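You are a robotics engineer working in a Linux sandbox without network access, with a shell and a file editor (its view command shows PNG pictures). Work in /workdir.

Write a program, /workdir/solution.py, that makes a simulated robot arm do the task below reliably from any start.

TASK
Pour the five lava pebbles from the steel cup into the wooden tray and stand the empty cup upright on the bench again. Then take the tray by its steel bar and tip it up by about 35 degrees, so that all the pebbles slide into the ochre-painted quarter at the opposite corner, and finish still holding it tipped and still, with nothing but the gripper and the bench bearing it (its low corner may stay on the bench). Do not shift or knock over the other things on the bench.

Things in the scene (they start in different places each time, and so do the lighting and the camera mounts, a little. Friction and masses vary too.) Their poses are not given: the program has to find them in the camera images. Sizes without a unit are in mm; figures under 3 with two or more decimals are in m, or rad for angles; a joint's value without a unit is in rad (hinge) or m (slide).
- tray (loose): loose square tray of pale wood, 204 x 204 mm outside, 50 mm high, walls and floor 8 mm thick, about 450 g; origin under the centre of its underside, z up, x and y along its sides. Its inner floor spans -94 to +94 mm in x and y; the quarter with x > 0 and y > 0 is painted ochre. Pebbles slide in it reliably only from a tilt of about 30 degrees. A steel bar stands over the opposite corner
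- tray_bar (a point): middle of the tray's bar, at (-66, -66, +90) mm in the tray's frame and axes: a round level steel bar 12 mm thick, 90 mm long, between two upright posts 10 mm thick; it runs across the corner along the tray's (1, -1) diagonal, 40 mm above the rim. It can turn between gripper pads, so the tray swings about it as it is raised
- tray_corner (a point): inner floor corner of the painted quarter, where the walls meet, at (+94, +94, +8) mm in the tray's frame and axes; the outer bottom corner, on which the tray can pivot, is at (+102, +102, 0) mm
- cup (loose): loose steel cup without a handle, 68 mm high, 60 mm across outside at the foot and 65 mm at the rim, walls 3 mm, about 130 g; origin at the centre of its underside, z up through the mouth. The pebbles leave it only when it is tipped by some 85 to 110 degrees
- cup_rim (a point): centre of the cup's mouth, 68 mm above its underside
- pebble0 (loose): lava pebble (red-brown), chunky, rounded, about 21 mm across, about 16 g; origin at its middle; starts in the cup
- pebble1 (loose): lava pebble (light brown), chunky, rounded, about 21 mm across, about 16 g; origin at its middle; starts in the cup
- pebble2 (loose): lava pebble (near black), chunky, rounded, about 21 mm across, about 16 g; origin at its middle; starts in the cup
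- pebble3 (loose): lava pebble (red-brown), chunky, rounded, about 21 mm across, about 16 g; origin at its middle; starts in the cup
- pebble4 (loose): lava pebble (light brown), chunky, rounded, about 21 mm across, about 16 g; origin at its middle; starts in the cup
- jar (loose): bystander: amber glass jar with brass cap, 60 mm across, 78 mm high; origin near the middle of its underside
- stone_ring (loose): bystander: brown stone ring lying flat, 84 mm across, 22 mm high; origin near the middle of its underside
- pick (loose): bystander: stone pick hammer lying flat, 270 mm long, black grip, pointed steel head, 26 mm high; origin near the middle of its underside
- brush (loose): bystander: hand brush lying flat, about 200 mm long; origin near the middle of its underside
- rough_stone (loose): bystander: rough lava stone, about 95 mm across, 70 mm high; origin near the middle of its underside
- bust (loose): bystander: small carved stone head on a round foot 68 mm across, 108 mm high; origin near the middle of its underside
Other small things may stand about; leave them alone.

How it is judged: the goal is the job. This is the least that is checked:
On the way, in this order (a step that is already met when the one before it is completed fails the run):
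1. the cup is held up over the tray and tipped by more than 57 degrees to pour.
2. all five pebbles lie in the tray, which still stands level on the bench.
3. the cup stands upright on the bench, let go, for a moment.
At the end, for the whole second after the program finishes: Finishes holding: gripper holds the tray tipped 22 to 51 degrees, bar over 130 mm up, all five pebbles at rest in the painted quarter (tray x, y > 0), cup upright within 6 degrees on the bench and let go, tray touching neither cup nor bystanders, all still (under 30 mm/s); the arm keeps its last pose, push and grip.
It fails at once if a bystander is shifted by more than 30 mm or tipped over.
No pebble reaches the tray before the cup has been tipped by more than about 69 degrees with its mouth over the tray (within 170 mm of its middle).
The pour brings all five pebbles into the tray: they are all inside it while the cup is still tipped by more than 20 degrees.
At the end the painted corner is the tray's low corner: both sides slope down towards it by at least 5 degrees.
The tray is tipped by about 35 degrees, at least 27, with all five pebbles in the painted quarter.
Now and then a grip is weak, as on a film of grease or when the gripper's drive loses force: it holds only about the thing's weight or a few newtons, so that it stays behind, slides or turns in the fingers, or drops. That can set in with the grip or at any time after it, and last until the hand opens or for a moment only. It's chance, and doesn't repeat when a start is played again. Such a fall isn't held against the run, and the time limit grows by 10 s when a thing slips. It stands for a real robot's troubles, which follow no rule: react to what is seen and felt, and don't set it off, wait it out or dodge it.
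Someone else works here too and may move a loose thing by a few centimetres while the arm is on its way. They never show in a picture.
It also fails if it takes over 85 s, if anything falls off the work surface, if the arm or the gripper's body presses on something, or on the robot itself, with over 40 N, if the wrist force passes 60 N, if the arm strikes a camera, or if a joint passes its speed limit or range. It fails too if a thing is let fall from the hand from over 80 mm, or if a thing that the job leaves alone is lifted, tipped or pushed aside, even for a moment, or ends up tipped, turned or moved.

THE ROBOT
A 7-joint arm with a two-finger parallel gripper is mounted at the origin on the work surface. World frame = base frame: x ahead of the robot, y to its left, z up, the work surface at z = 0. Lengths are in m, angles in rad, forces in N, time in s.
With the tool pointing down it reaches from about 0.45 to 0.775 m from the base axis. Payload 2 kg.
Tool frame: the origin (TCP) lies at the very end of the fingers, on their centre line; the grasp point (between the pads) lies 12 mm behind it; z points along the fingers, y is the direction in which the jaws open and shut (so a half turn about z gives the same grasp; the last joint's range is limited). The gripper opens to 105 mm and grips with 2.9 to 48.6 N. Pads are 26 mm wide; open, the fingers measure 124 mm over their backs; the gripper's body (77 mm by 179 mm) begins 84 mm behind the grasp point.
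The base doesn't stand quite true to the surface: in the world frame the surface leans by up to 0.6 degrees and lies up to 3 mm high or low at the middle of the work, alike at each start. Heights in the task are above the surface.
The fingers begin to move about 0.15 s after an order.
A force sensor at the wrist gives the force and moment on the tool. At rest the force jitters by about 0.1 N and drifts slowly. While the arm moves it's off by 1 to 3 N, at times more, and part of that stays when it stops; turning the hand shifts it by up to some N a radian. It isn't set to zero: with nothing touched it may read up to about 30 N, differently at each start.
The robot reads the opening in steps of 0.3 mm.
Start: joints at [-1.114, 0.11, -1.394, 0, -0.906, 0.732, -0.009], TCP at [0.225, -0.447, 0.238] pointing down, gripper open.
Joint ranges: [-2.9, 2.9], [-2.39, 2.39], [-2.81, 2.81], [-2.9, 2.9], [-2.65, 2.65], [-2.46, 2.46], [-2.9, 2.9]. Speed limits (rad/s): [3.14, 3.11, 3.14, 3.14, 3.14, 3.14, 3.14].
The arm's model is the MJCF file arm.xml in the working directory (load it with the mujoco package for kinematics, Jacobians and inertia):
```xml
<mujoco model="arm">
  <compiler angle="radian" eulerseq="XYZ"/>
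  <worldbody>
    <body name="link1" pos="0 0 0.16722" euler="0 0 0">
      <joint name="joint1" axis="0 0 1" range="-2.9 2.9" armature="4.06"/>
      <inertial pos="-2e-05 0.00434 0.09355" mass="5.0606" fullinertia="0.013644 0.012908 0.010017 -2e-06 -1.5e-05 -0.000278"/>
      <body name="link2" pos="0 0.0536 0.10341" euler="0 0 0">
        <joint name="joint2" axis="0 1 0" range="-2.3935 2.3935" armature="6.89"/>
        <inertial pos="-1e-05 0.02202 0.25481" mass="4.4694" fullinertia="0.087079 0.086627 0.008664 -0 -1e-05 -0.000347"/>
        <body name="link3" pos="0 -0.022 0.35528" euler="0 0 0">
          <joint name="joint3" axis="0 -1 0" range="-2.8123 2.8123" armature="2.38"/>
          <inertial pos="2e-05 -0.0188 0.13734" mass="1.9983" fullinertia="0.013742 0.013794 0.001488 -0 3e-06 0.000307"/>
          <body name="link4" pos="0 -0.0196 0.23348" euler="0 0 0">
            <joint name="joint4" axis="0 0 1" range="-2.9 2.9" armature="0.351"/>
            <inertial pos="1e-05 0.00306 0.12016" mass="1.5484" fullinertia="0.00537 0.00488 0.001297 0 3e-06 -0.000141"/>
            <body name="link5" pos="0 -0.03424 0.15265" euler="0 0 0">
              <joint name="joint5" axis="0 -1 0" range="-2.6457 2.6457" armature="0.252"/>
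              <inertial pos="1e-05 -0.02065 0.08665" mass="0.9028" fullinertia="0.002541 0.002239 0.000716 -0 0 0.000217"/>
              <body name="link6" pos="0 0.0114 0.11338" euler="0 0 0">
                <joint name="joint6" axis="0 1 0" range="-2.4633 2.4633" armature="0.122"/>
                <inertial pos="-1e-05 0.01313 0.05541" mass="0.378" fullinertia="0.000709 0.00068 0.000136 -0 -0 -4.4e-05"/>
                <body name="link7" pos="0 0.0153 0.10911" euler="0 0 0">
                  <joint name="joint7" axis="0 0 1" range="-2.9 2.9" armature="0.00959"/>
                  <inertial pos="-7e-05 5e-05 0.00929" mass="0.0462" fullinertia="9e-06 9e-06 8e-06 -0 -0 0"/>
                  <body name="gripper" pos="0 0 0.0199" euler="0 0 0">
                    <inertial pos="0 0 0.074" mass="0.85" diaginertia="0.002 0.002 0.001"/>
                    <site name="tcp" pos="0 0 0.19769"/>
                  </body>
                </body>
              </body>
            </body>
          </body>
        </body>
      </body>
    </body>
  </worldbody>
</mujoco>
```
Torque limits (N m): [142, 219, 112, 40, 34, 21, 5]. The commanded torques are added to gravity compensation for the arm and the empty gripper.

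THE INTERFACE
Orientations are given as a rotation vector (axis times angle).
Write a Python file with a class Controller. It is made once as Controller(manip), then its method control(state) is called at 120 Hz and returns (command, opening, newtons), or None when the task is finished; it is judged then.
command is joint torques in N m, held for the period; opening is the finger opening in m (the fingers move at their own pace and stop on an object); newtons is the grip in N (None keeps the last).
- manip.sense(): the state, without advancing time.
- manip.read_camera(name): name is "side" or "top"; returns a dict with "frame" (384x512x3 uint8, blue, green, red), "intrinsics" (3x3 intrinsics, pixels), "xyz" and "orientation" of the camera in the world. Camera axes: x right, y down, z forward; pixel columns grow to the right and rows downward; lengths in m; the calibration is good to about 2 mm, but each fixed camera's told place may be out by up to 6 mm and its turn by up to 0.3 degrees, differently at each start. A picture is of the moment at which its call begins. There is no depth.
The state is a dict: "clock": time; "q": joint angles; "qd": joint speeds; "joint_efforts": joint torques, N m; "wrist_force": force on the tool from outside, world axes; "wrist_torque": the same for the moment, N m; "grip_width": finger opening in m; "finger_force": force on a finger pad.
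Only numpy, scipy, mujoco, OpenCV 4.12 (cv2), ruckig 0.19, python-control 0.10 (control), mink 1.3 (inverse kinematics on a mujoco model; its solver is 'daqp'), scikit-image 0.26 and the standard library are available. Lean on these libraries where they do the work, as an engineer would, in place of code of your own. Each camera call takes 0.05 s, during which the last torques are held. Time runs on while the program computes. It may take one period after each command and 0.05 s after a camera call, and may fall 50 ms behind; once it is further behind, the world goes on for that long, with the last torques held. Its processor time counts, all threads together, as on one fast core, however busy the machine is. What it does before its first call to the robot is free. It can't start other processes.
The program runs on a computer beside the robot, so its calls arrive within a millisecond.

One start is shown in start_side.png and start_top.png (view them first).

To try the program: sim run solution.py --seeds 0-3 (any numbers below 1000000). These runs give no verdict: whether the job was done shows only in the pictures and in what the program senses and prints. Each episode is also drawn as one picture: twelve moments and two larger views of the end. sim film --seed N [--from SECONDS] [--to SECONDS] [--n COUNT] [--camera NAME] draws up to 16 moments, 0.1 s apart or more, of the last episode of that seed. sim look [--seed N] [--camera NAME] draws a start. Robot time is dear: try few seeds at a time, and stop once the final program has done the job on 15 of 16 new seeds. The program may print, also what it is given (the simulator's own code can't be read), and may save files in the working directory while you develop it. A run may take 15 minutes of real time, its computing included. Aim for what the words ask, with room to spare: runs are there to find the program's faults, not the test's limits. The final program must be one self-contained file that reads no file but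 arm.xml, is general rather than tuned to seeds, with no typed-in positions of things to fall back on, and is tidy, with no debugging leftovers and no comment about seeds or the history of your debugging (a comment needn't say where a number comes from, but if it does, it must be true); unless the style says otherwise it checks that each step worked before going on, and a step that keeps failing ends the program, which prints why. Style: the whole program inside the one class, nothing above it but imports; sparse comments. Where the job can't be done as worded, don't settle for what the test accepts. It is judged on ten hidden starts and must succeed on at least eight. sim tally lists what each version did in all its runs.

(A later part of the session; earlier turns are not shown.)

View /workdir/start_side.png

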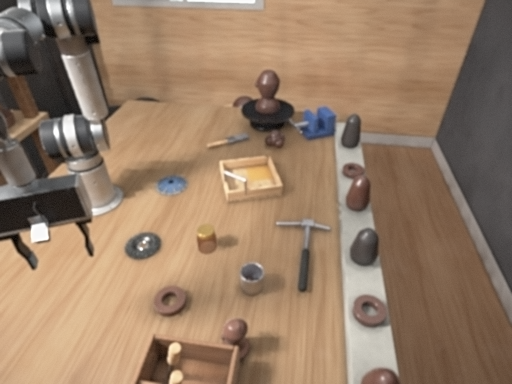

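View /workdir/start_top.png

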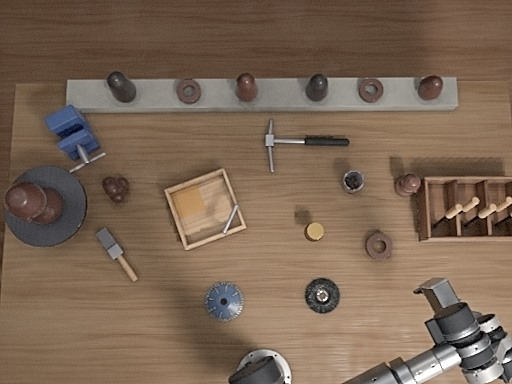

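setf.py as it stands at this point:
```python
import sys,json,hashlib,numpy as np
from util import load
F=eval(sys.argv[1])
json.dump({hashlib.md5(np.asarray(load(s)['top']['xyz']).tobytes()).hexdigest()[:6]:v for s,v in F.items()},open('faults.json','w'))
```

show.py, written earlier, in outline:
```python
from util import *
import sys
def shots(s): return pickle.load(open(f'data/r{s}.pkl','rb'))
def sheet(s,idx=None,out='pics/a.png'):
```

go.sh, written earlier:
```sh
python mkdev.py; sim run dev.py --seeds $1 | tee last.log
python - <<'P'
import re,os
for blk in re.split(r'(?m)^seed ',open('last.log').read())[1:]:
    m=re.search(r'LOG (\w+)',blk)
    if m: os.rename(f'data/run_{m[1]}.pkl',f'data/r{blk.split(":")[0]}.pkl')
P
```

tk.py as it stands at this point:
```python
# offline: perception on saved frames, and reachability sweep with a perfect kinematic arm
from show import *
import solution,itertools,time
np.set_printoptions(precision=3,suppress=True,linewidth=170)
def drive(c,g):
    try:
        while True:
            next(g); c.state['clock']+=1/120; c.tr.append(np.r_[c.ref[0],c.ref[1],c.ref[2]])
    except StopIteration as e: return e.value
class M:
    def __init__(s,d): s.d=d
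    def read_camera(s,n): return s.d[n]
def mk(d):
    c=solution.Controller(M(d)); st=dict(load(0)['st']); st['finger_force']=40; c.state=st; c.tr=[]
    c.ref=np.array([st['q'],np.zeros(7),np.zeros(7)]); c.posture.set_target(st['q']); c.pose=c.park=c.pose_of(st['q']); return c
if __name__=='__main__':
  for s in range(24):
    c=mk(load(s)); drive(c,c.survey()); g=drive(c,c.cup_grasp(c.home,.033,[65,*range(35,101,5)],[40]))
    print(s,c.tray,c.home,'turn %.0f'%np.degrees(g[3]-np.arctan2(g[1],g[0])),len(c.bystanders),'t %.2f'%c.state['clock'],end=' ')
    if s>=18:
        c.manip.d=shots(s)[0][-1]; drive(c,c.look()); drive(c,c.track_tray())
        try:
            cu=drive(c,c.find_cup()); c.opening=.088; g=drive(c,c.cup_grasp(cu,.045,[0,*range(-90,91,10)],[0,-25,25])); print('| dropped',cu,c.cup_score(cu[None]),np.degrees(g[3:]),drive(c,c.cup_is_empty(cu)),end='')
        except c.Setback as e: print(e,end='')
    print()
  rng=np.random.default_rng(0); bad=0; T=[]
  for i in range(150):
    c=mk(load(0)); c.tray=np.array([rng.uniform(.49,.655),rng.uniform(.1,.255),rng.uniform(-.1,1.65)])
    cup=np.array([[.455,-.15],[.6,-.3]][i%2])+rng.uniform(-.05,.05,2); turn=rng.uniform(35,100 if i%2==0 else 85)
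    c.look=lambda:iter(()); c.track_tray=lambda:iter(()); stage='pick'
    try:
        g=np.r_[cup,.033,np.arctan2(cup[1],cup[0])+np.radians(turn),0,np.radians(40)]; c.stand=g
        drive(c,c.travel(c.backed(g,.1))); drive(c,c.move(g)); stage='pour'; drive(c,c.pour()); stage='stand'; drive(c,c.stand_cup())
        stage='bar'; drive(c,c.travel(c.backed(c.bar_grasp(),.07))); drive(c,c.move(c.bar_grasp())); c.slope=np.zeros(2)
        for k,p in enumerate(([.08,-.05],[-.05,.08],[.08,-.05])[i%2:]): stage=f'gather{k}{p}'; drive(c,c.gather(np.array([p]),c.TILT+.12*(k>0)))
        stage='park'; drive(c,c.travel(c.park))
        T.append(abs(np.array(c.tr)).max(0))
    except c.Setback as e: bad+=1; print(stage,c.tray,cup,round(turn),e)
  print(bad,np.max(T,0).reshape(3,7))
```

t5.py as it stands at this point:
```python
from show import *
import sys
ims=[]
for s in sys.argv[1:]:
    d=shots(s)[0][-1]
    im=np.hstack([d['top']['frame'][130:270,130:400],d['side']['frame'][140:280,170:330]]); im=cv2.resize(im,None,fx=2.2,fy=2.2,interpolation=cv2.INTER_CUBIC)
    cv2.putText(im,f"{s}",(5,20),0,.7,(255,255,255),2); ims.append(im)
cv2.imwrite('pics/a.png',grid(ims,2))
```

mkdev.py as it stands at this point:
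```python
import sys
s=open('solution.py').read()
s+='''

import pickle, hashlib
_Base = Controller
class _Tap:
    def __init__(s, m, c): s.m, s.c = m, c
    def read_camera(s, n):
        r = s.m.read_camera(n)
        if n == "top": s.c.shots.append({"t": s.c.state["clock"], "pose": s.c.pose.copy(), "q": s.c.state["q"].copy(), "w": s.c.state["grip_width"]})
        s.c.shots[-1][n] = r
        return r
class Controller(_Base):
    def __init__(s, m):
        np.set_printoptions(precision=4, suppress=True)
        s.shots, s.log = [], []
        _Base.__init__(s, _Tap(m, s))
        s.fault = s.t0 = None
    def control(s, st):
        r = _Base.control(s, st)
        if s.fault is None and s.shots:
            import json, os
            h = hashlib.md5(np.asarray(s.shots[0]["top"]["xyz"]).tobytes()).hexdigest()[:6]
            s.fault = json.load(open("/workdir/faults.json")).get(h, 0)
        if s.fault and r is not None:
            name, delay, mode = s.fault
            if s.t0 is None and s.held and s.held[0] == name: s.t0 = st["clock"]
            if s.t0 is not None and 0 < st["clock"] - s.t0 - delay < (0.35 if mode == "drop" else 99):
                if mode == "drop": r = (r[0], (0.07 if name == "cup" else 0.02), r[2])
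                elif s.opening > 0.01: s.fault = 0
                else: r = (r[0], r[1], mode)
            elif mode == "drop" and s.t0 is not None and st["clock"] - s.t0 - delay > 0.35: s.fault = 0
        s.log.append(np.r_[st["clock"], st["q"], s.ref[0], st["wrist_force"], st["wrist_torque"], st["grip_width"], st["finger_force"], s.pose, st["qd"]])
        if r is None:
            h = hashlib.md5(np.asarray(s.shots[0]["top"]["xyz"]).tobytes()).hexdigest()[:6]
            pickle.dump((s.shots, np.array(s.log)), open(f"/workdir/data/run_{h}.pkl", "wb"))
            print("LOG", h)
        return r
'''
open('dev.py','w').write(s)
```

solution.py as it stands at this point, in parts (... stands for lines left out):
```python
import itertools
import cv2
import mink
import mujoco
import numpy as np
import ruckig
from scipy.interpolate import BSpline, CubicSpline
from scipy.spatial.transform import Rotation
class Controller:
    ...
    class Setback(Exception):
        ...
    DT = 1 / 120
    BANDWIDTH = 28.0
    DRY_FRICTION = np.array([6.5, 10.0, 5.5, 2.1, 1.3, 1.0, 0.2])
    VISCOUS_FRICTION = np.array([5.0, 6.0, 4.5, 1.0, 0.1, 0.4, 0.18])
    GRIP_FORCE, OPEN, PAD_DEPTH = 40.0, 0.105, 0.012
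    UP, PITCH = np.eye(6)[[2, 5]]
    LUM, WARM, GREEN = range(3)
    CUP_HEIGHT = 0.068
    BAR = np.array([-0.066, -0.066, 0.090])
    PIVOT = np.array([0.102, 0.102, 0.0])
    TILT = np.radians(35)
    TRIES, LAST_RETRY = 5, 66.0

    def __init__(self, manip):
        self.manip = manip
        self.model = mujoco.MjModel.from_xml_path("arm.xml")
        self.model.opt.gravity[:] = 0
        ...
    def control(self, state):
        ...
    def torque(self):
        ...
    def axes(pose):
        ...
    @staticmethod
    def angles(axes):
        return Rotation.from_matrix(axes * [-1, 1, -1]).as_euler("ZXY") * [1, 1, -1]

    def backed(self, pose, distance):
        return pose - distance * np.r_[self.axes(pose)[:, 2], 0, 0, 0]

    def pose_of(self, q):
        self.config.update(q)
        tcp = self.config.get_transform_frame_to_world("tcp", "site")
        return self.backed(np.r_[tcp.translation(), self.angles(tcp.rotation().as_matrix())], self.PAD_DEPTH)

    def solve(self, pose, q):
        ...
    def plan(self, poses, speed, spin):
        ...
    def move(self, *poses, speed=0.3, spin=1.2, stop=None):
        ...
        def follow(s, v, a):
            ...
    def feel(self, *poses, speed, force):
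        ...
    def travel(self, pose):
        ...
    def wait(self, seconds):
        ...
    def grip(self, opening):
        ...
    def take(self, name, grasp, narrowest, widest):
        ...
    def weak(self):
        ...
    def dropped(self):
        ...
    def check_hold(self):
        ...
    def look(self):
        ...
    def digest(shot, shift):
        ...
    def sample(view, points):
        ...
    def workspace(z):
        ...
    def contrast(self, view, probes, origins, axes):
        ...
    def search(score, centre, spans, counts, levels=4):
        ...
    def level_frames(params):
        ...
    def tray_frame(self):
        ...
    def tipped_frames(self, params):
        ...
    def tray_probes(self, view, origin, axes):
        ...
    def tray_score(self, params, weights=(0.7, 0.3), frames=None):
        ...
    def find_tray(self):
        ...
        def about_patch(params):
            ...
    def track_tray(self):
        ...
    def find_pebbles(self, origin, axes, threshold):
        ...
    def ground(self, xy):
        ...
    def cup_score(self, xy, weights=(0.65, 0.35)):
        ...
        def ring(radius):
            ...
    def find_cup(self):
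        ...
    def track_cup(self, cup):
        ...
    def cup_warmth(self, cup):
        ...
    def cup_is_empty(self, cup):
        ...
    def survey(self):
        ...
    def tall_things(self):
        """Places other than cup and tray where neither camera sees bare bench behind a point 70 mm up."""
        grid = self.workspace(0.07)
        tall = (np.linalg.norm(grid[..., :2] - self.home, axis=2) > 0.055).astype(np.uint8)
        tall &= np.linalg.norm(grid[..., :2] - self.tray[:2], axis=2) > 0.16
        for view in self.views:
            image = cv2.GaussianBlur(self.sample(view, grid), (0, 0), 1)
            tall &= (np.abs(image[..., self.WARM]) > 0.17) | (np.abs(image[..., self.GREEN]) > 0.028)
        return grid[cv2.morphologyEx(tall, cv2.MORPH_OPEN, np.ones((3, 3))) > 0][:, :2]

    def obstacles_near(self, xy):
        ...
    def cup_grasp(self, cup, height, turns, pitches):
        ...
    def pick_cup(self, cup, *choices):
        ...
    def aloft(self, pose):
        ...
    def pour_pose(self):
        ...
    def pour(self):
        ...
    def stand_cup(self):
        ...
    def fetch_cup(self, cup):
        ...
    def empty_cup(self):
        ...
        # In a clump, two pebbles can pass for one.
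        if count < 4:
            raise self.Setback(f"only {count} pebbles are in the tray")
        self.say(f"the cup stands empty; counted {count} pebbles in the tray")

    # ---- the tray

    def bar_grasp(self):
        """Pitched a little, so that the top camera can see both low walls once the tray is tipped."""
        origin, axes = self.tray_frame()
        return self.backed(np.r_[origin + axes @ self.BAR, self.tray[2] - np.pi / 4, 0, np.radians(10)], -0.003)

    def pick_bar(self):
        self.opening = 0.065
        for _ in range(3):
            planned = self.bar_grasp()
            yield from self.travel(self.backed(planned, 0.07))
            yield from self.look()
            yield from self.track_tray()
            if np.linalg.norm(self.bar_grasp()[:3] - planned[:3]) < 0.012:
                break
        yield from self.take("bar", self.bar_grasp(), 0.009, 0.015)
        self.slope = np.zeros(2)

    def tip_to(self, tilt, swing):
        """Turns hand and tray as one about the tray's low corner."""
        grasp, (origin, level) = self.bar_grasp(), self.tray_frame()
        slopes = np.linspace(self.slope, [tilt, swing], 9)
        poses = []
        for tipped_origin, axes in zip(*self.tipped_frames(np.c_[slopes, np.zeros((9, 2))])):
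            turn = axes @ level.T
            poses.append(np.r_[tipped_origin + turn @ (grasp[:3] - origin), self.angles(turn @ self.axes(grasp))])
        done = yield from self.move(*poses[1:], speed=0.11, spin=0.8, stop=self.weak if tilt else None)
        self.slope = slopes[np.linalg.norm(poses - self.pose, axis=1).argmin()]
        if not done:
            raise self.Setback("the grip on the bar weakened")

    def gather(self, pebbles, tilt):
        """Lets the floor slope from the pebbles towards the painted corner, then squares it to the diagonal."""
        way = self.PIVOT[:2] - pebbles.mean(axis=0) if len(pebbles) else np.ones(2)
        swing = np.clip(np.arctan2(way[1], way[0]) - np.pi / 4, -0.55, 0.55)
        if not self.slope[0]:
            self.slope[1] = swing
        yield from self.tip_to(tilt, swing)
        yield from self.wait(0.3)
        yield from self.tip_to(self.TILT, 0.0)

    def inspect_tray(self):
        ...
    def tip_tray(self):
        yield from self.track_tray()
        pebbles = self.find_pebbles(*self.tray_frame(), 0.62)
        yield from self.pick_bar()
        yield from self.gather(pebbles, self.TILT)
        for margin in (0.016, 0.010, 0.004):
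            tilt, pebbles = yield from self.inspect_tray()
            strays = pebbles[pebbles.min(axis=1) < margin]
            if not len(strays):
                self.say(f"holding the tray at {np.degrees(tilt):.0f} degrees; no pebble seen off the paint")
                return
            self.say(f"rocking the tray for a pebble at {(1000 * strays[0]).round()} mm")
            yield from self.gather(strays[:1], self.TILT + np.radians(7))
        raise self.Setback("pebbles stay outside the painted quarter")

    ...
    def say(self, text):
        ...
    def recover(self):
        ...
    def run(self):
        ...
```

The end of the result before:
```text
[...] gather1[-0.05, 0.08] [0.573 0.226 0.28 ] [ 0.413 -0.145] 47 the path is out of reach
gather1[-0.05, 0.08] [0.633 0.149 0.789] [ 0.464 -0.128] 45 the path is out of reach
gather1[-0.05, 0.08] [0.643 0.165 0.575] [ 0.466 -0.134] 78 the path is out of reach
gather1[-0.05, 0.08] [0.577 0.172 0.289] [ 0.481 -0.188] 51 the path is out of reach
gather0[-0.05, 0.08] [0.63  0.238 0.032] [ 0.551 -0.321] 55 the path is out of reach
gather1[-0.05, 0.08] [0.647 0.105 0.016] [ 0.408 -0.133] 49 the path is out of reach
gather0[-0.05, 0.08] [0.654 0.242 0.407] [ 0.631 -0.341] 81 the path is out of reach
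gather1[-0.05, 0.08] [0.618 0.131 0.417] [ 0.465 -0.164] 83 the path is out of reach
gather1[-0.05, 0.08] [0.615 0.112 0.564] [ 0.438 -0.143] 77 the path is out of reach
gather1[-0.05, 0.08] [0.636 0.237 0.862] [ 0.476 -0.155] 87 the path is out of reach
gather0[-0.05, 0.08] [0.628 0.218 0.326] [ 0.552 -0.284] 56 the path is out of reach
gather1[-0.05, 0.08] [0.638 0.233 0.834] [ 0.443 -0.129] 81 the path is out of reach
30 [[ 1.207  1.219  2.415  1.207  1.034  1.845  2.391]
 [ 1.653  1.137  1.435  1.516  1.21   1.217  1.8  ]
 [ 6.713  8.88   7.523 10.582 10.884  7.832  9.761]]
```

```bash
cd /workdir; python - <<'E'
s=open('solution.py').read()
a=s.index('    def bar_grasp(self):'); b=s.index('    def pick_bar(')
s=s[:a]+'''    def tipped_pose(self, grasp, tilt, swing):
        """The hand turned as one with the tray about its low corner."""
        (origin, level), ((tipped_origin,), (axes,)) = self.tray_frame(), self.tipped_frames([tilt, swing, 0, 0])
        turn = axes @ level.T
        return np.r_[tipped_origin + turn @ (grasp[:3] - origin), self.angles(turn @ self.axes(grasp))]

    def bar_grasp(self):
        """Pitched so that the top camera will see both low walls, and leaning no more than reach demands."""
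        origin, axes = self.tray_frame()
        for lean in np.radians([0, 7, 14, 21]):
            grasp = self.backed(np.r_[origin + axes @ self.BAR, self.tray[2] - np.pi / 4, lean, np.radians(12)], -0.003)
            if all(self.within_reach(self.tipped_pose(grasp, self.ROCK_TILT, swing)) for swing in (-0.3, 0.3)):
                break
        return grasp

'''+s[b:]
s=s.replace('''        yield from self.take("bar", self.bar_grasp(), 0.009, 0.015)
        self.slope = np.zeros(2)
''','''        self.grasp, self.slope = self.bar_grasp(), np.zeros(2)
        yield from self.take("bar", self.grasp, 0.009, 0.015)
''')
a=s.index('        """Turns hand and tray as one'); b=s.index('        done = yield')
s=s[:a]+'''        slopes = np.linspace(self.slope, [tilt, swing], 9)
        poses = [self.tipped_pose(self.grasp, *slope) for slope in slopes]
'''+s[b:]
s=s.replace('''        if not self.slope[0]:
''','''        while abs(swing) > 0.05 and not self.within_reach(self.tipped_pose(self.grasp, tilt, swing)):
            swing *= 0.8
        if not self.slope[0]:
''').replace("self.TILT + np.radians(7)","self.ROCK_TILT").replace("    TILT = np.radians(35)","    TILT, ROCK_TILT = np.radians([35, 41])")
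s=s.replace('''    def pose_of(''','''    def within_reach(self, pose):
        """Whether joint 6 is near enough to the shoulder for the elbow to stay bent."""
        return np.linalg.norm(self.backed(pose, 0.315)[:3] - [0, 0, 0.27]) < 0.83

    def pose_of(''')
open('solution.py','w').write(s)
t=open('tk.py').read()
t=t.replace("c.slope=np.zeros(2)","c.slope=np.zeros(2); c.grasp=c.bar_grasp(); LN.append(round(np.degrees(c.grasp[4])))").replace("T=[]","T=[]; LN=[]; ims=[]").replace("c.TILT+.12*","c.TILT+.105*").replace("for s in range(24)","for s in []")+"  print(np.unique(LN,return_counts=True))\n"
open('tk.py','w').write(t)
E
python tk.py; python - <<'E'
from tk import *
ims=[]
for s in (1,2,3,5,8,10):
    c=mk(load(s)); drive(c,c.survey()); g=drive(c,c.cup_grasp(c.home,.033,[65,*range(35,101,5)],[40])); d=load(s)['top']; im=cv2.resize(d['frame'],None,fx=2,fy=2)
    for u in proj(d,np.c_[c.bystanders,np.full(len(c.bystanders),.07)]): cv2.circle(im,tuple((2*u).astype(int)),0,(0,0,255))
    cv2.polylines(im,[(2*proj(d,np.array([[.0385,.09,-.084],[.0385,-.09,-.084],[.0385,-.09,-.14],[.0385,.09,-.14]])@c.axes(g).T+g[:3])).astype('i4')],True,(0,255,0))
    ims.append(im[180:620,300:940])
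cv2.imwrite('pics/a.png',grid(ims,3))
E
```

View /workdir/pics/a.png

```text
0 [[ 1.207  1.275  2.415  1.229  1.033  1.868  2.404]
 [ 1.668  1.066  1.223  1.516  1.197  1.12   1.8  ]
 [ 6.58   8.88   5.865 10.582  9.926  7.837  9.761]]
(array([ 0,  7, 14, 21]), array([125,   9,   7,   9]))
```

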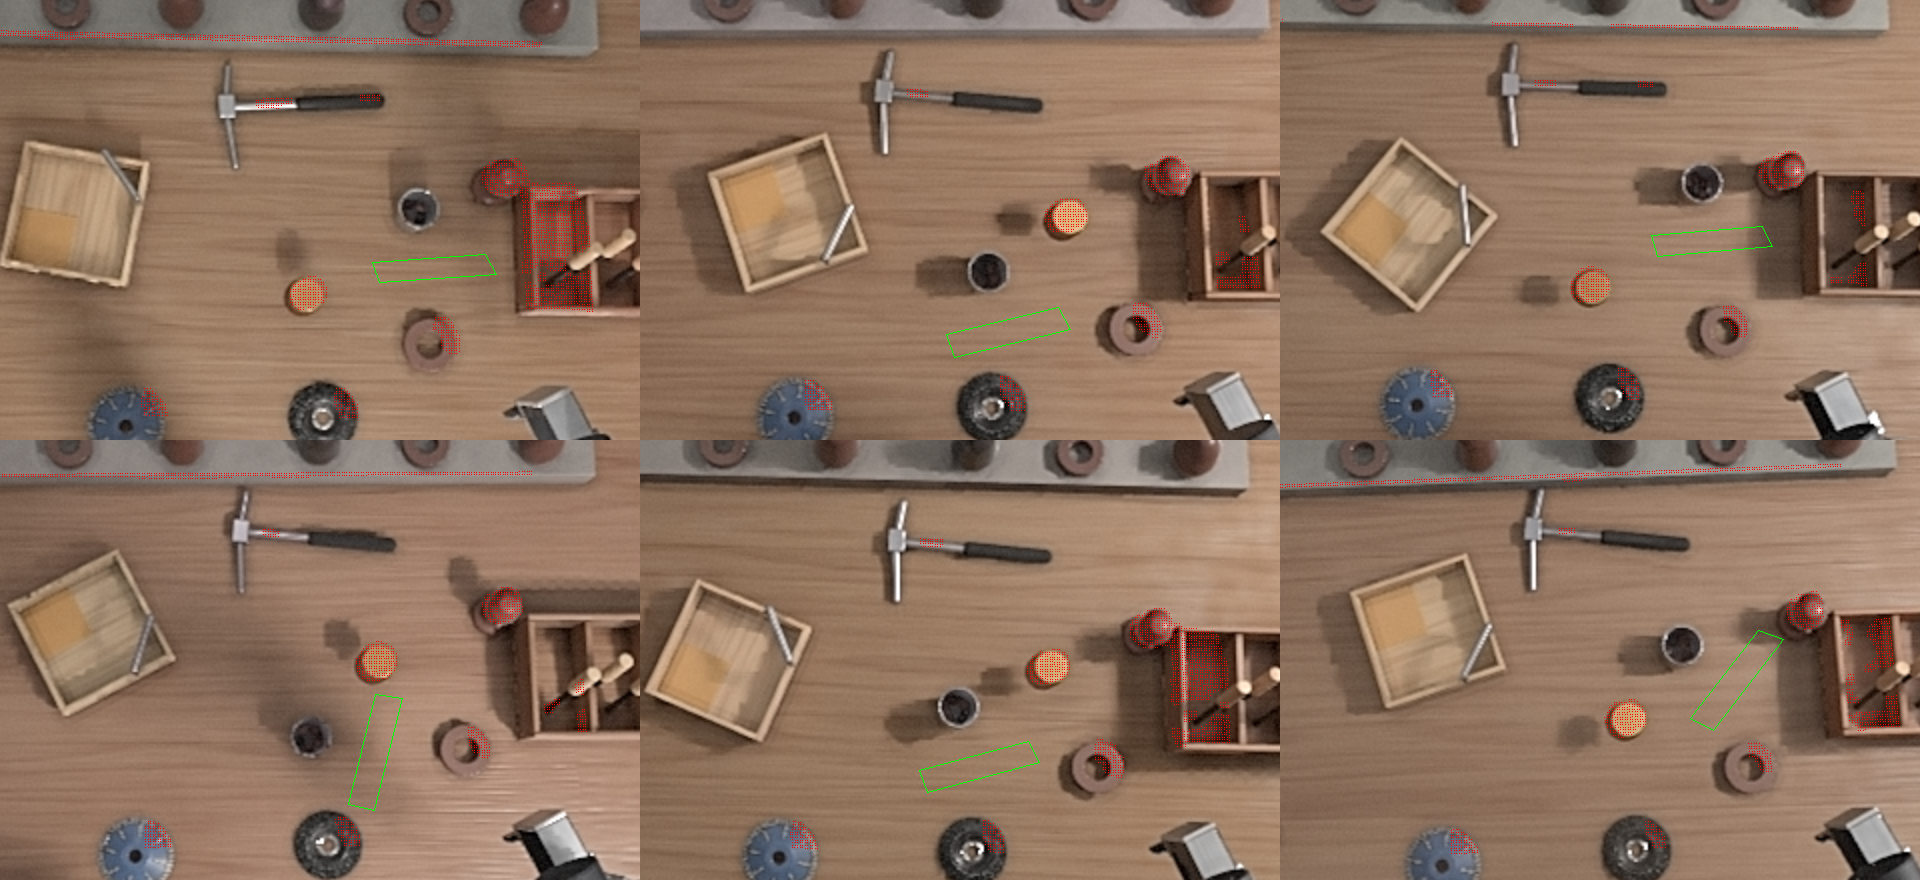

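```bash
cd /workdir; python - <<'E'
s=open('solution.py').read()
s=s.replace('''        return grid[cv2.morphologyEx(tall, cv2.MORPH_OPEN, np.ones((3, 3))) > 0][:, :2]
''','''        # Flat things leave only slivers.
        solid = (cv2.GaussianBlur(tall.astype(np.float32), (0, 0), 5) > 0.52).astype(np.uint8)
        return grid[tall & cv2.dilate(solid, np.ones((13, 13))) > 0][:, :2]
''')
open('solution.py','w').write(s)
from tk import *
ims=[]
for s in range(24):
    c=mk(load(s)); drive(c,c.survey()); g=drive(c,c.cup_grasp(c.home,.033,[65,*range(35,101,5)],[40])); d=load(s)['top']; im=cv2.resize(d['frame'],None,fx=2,fy=2)
    for u in proj(d,np.c_[c.bystanders,np.full(len(c.bystanders),.07)]): cv2.circle(im,tuple((2*u).astype(int)),1,(255,0,0))
    cv2.polylines(im,[(2*proj(d,np.array([[.0385,.09,-.084],[.0385,-.09,-.084],[.0385,-.09,-.14],[.0385,.09,-.14]])@c.axes(g).T+g[:3])).astype('i4')],True,(0,255,0))
    ims.append(im[290:620,560:880])
cv2.imwrite('pics/a.png',grid(ims,6))
E
```

View /workdir/pics/a.png

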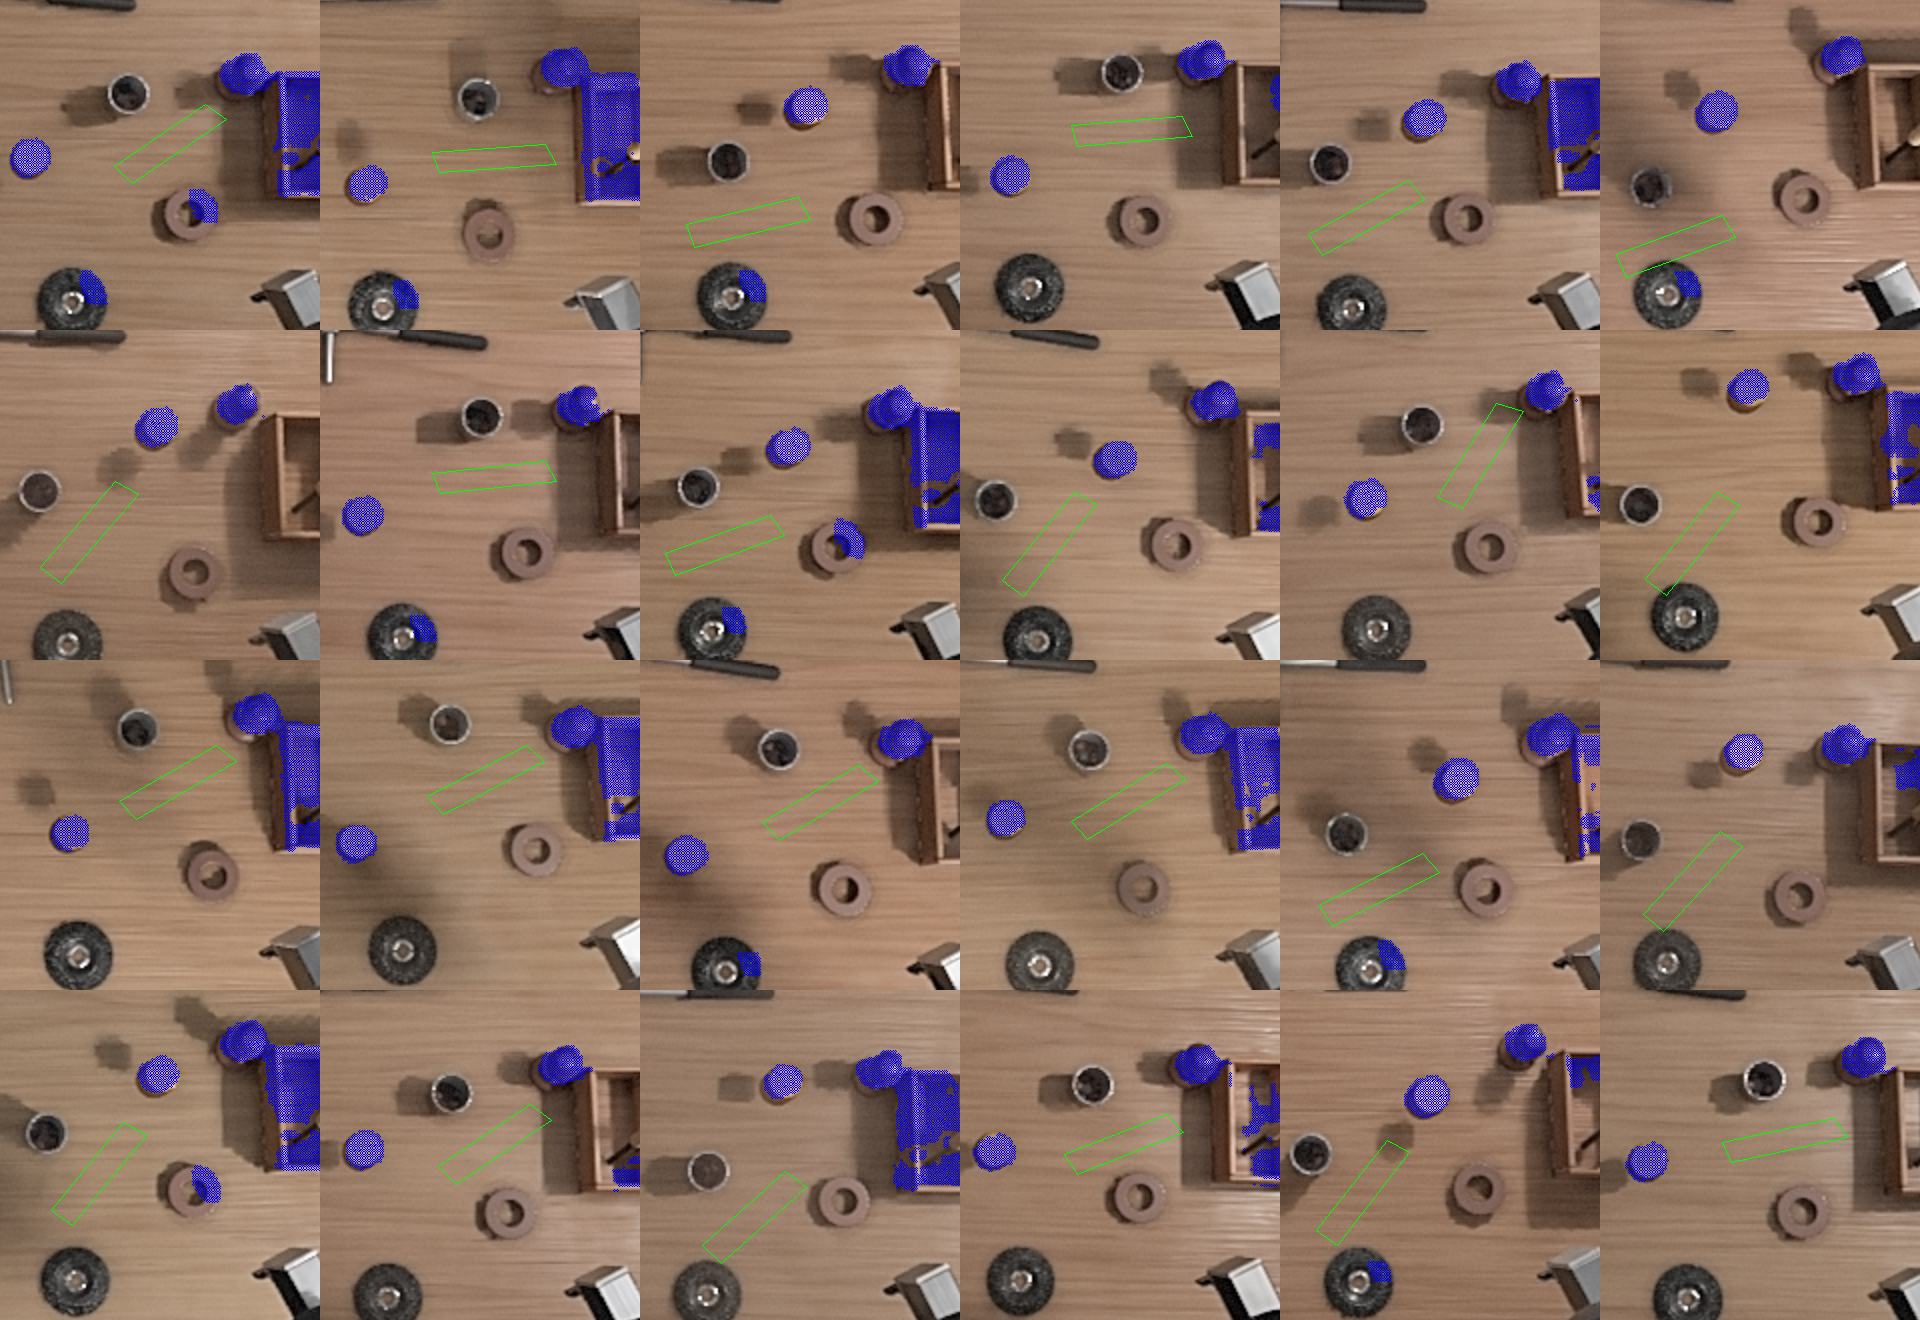

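```bash
cd /workdir; python setf.py "{18:('cup',.9,'drop'),19:('cup',1.2,10),20:('cup',2.4,'drop'),21:('cup',0.05,8),22:('cup',5.6,'drop'),23:('bar',2.2,'drop'),10:('bar',1.5,3)}"; sh go.sh 18-23 | grep -v drawn;  sh go.sh 10 | grep -v drawn; python t5.py 18 19 20 21 22 23 10
```

View /workdir/pics/a.png

```text
seed 18: ran (31.74 s)
  peaks (forces smoothed over 0.04 s; joint_speed as a share of its limit): {'wrist_N': 14.6, 'joint_speed': 0.57}; upsets: ['tray was moved 35 mm at 7.4 s']
  printed:
     20.5 s: the cup stands empty; counted 5 pebbles in the tray
     30.4 s: holding the tray at 34 degrees; no pebble seen off the paint
    LOG a10482
seed 19: ran (30.97 s)
  peaks (forces smoothed over 0.04 s; joint_speed as a share of its limit): {'wrist_N': 7.95, 'joint_speed': 0.57}
  printed:
     20.9 s: the cup stands empty; counted 5 pebbles in the tray
     29.7 s: holding the tray at 35 degrees; no pebble seen off the paint
    LOG 782b9a
seed 20: ran (30.87 s)
  peaks (forces smoothed over 0.04 s; joint_speed as a share of its limit): {'wrist_N': 8.11, 'joint_speed': 0.57}; upsets: ['tray was moved 26 mm at 7.1 s']
  printed:
     20.6 s: the cup stands empty; counted 5 pebbles in the tray
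     29.6 s: holding the tray at 36 degrees; no pebble seen off the paint
    LOG cdf94a
seed 21: ran (30.47 s)
  peaks (forces smoothed over 0.04 s; joint_speed as a share of its limit): {'wrist_N': 6.6, 'joint_speed': 0.48}
  printed:
     20.9 s: the cup stands empty; counted 5 pebbles in the tray
     29.2 s: holding the tray at 34 degrees; no pebble seen off the paint
    LOG c202ea
seed 22: ran (30.17 s)
  peaks (forces smoothed over 0.04 s; joint_speed as a share of its limit): {'wrist_N': 7.36, 'joint_speed': 0.57}
  printed:
     20.0 s: the cup stands empty; counted 5 pebbles in the tray
     28.9 s: holding the tray at 35 degrees; no pebble seen off the paint
    LOG 3d8ca2
seed 23: ran (40.26 s)
  peaks (forces smoothed over 0.04 s; joint_speed as a share of its limit): {'wrist_N': 13.34, 'joint_speed': 0.57}; upsets: ['tray was moved 27 mm at 7.4 s']
  printed:
     21.5 s: the cup stands empty; counted 5 pebbles in the tray
     30.8 s: rocking the tray for a pebble at [ 6. 86.] mm
     34.9 s: rocking the tray for a pebble at [ 4. 86.] mm
     39.0 s: holding the tray at 33 degrees; no pebble seen off the paint
    LOG 71bf39
6 run
seed 10: ran (31.67 s)
  peaks (forces smoothed over 0.04 s; joint_speed as a share of its limit): {'wrist_N': 13.53, 'joint_speed': 0.57}
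  printed:
     20.8 s: the cup stands empty; counted 5 pebbles in the tray
     30.4 s: holding the tray at 36 degrees; no pebble seen off the paint
    LOG 5f6bfb
1 run
```

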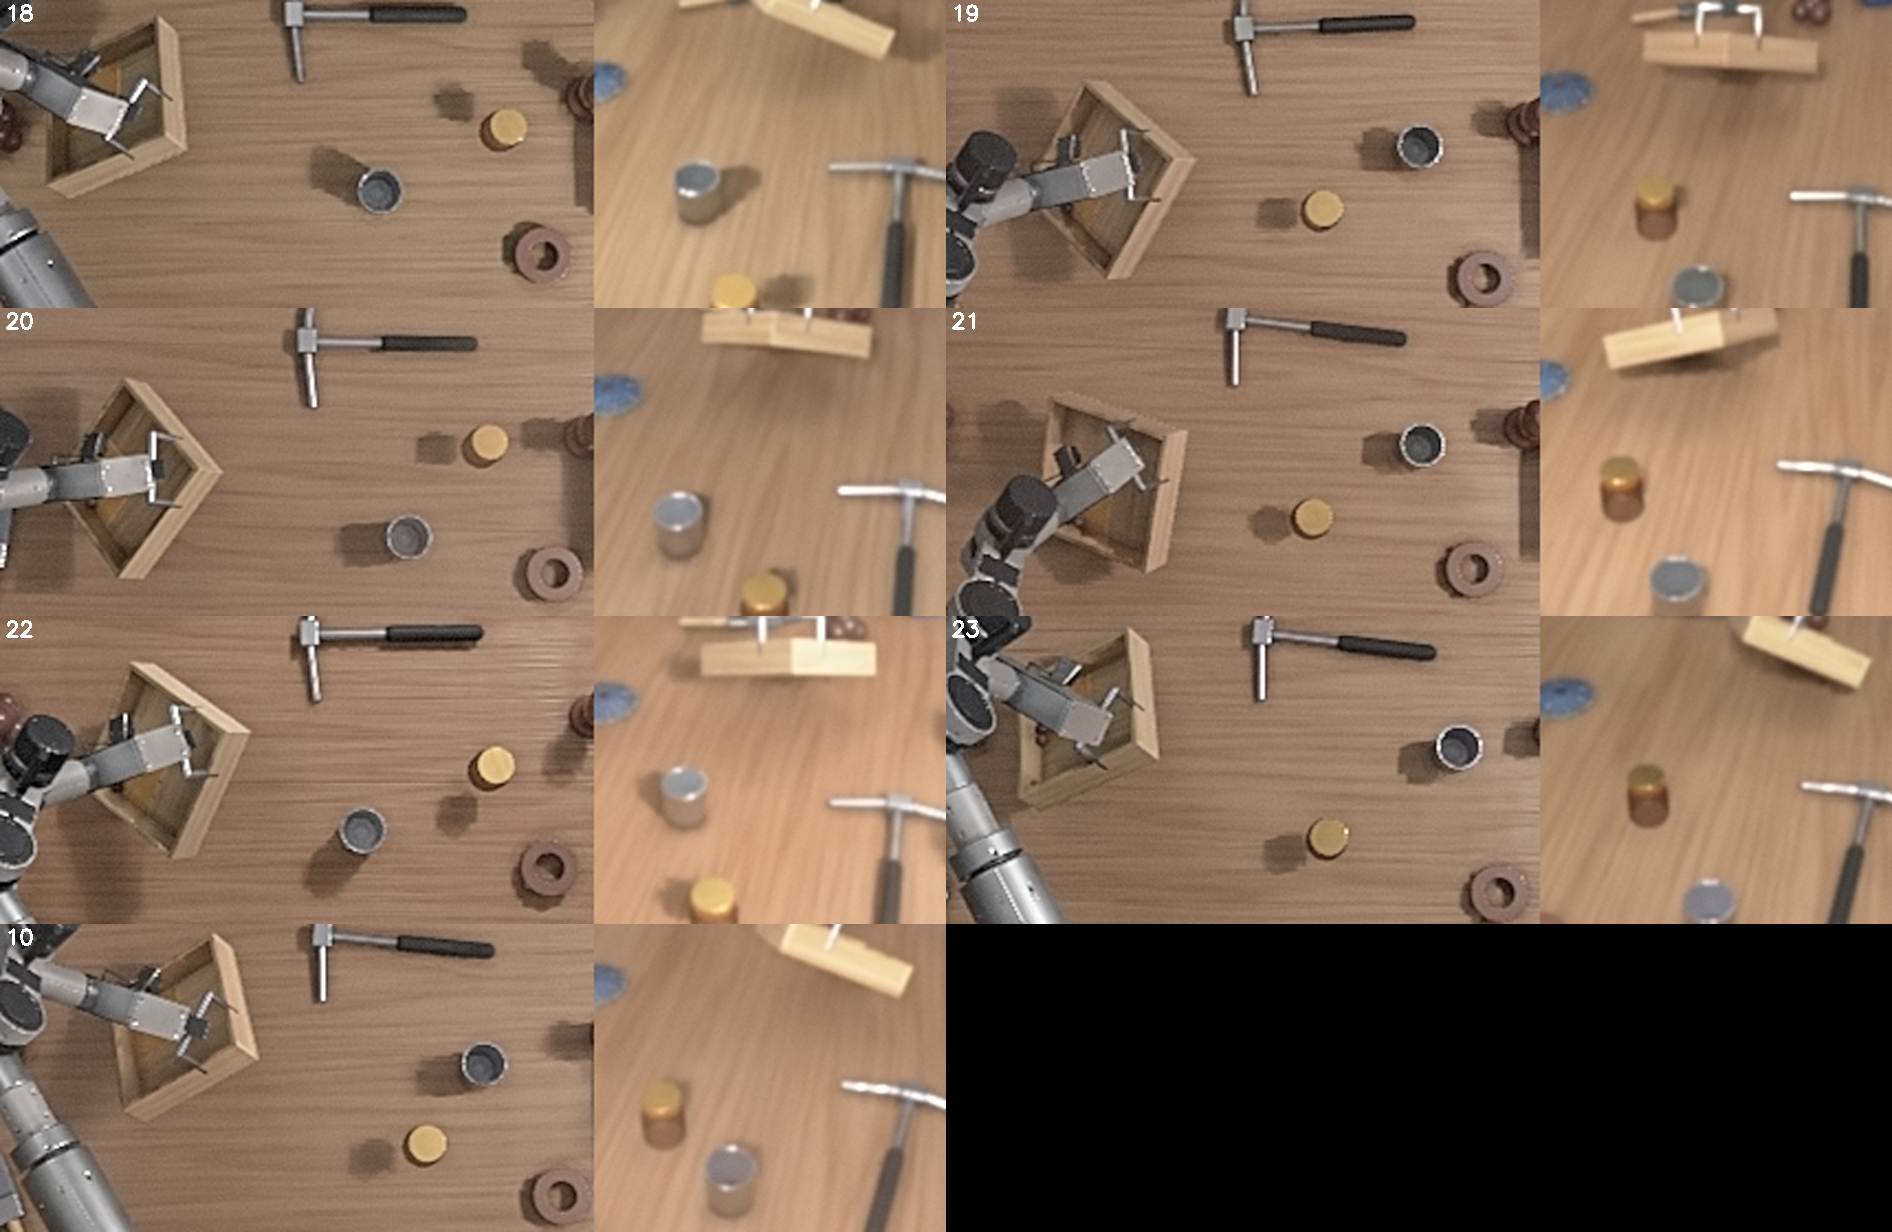

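```bash
cd /workdir; sed -i 's/s.held and s.held\[0\] == name/s.held == name/' mkdev.py; cat > row.py <<'E'
import numpy as np, mujoco
from scipy.spatial.transform import Rotation as R
from multiprocessing import Pool
def model(rng):
    mu=rng.uniform(.3,.55); meshes='';bodies=''
    for i in range(5):
        n=26; k=np.arange(n)+.5; ph=np.arccos(1-2*k/n); th=np.pi*(1+5**.5)*k
        V=np.c_[np.cos(th)*np.sin(ph),np.sin(th)*np.sin(ph),np.cos(ph)]*rng.uniform(.0098,.0112,(n,1))*[1.04,1,.92]
        meshes+=f'<mesh name="m{i}" vertex="{" ".join(map(str,V.ravel()))}"/>'
        bodies+=f'<body pos="{.083-.0215*i} .083 .011" euler="0 0 {rng.uniform(0,360)}"><freejoint/><geom type="mesh" mesh="m{i}" mass=".016"/></body>'
    walls=''.join(f'<geom type="plane" size="1 1 1" pos="{-.094*a} {-.094*b} 0" zaxis="{a} {b} 0"/>' for a,b in((1,0),(-1,0),(0,1),(0,-1)))
    return mujoco.MjModel.from_xml_string(f'<mujoco><option timestep=".001" cone="elliptic"/><default><geom friction="{mu}" solref=".005 1"/></default><asset>{meshes}</asset><worldbody><geom type="plane" size="1 1 1"/>{walls}{bodies}</worldbody></mujoco>')
def rot(t,s): h=.75*np.pi+s; return R.from_rotvec(np.array([np.cos(h),np.sin(h),0])*t).as_matrix()
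def trial(a):
    seed,(swing,amp,f,n,dirn)=a; m=model(np.random.default_rng(seed)); d=mujoco.MjData(m); g=np.array([0,0,-9.81]); T,T2=np.radians([35,41])
    def ramp(a,b,dur):
        for u in np.linspace(0,1,int(dur*50)): m.opt.gravity=g@rot(*(np.array(a)*(1-u)+np.array(b)*u)); mujoco.mj_step(m,d,20)
    low=lambda:d.qpos.reshape(5,7)[:,:2].min()
    ramp((0,0),(T,0),1.2); before=low(); ramp((T,0),(T2,swing),.8); A=rot(T2,swing)
    for t in np.arange(0,n/f,.004):
        m.opt.gravity=(g-np.array(dirn)*amp*(2*np.pi*f)**2*np.sin(2*np.pi*f*t))@A; mujoco.mj_step(m,d,4)
    ramp((T2,swing),(T,0),.8); ramp((T,0),(T,0),.4); return before,low()
if __name__=='__main__':
  Y=(0,1,0);B=(-.707,.707,0)
  with Pool(4) as p:
    for cfg in [(-.55,0,3,1,Y),(-.3,0,3,1,Y),(-.3,.008,3,3,Y),(-.3,.012,3,3,Y),(-.3,.016,3,3,Y),(-.3,.02,2.5,3,Y),(-.3,.008,4,4,Y),(-.3,.012,3,3,B),(-.3,.016,3,3,B),(-.55,.012,3,3,Y),(0,.016,3,3,Y)]:
        r=np.array(p.map(trial,[(s,cfg) for s in range(40)])); k=r[:,0]<.016
        print(cfg,'acc %.1f'%(cfg[1]*(6.283*cfg[2])**2),'rows',k.sum(),'x5 %.0f'%(1e3*np.median(r[k,0])),'fixed',(r[k,1]>.016).sum())
E
time python row.py; python - <<'E'
from show import *
S,L=shots(23); ims=[]
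for d in S[3:]:
    u=proj(d['top'],[.6,.2,0]).astype(int); ims.append(cv2.resize(d['top']['frame'][u[1]-55:u[1]+55,u[0]-55:u[0]+55],None,fx=3.5,fy=3.5,interpolation=cv2.INTER_CUBIC))
cv2.imwrite('pics/a.png',grid(ims,5))
E
```

View /workdir/pics/a.png

```text
(-0.55, 0, 3, 1, (0, 1, 0)) acc 0.0 rows 40 x5 -0 fixed 0
(-0.3, 0, 3, 1, (0, 1, 0)) acc 0.0 rows 40 x5 -0 fixed 0
(-0.3, 0.008, 3, 3, (0, 1, 0)) acc 2.8 rows 40 x5 -0 fixed 0
(-0.3, 0.012, 3, 3, (0, 1, 0)) acc 4.3 rows 40 x5 -0 fixed 1
(-0.3, 0.016, 3, 3, (0, 1, 0)) acc 5.7 rows 40 x5 -0 fixed 8
(-0.3, 0.02, 2.5, 3, (0, 1, 0)) acc 4.9 rows 40 x5 -0 fixed 4
(-0.3, 0.008, 4, 4, (0, 1, 0)) acc 5.1 rows 40 x5 -0 fixed 1
(-0.3, 0.012, 3, 3, (-0.707, 0.707, 0)) acc 4.3 rows 40 x5 -0 fixed 2
(-0.3, 0.016, 3, 3, (-0.707, 0.707, 0)) acc 5.7 rows 40 x5 -0 fixed 8
(-0.55, 0.012, 3, 3, (0, 1, 0)) acc 4.3 rows 40 x5 -0 fixed 23
(0, 0.016, 3, 3, (0, 1, 0)) acc 5.7 rows 40 x5 -0 fixed 0

real	0m32.531s
user	1m47.064s
sys	0m0.439s
```

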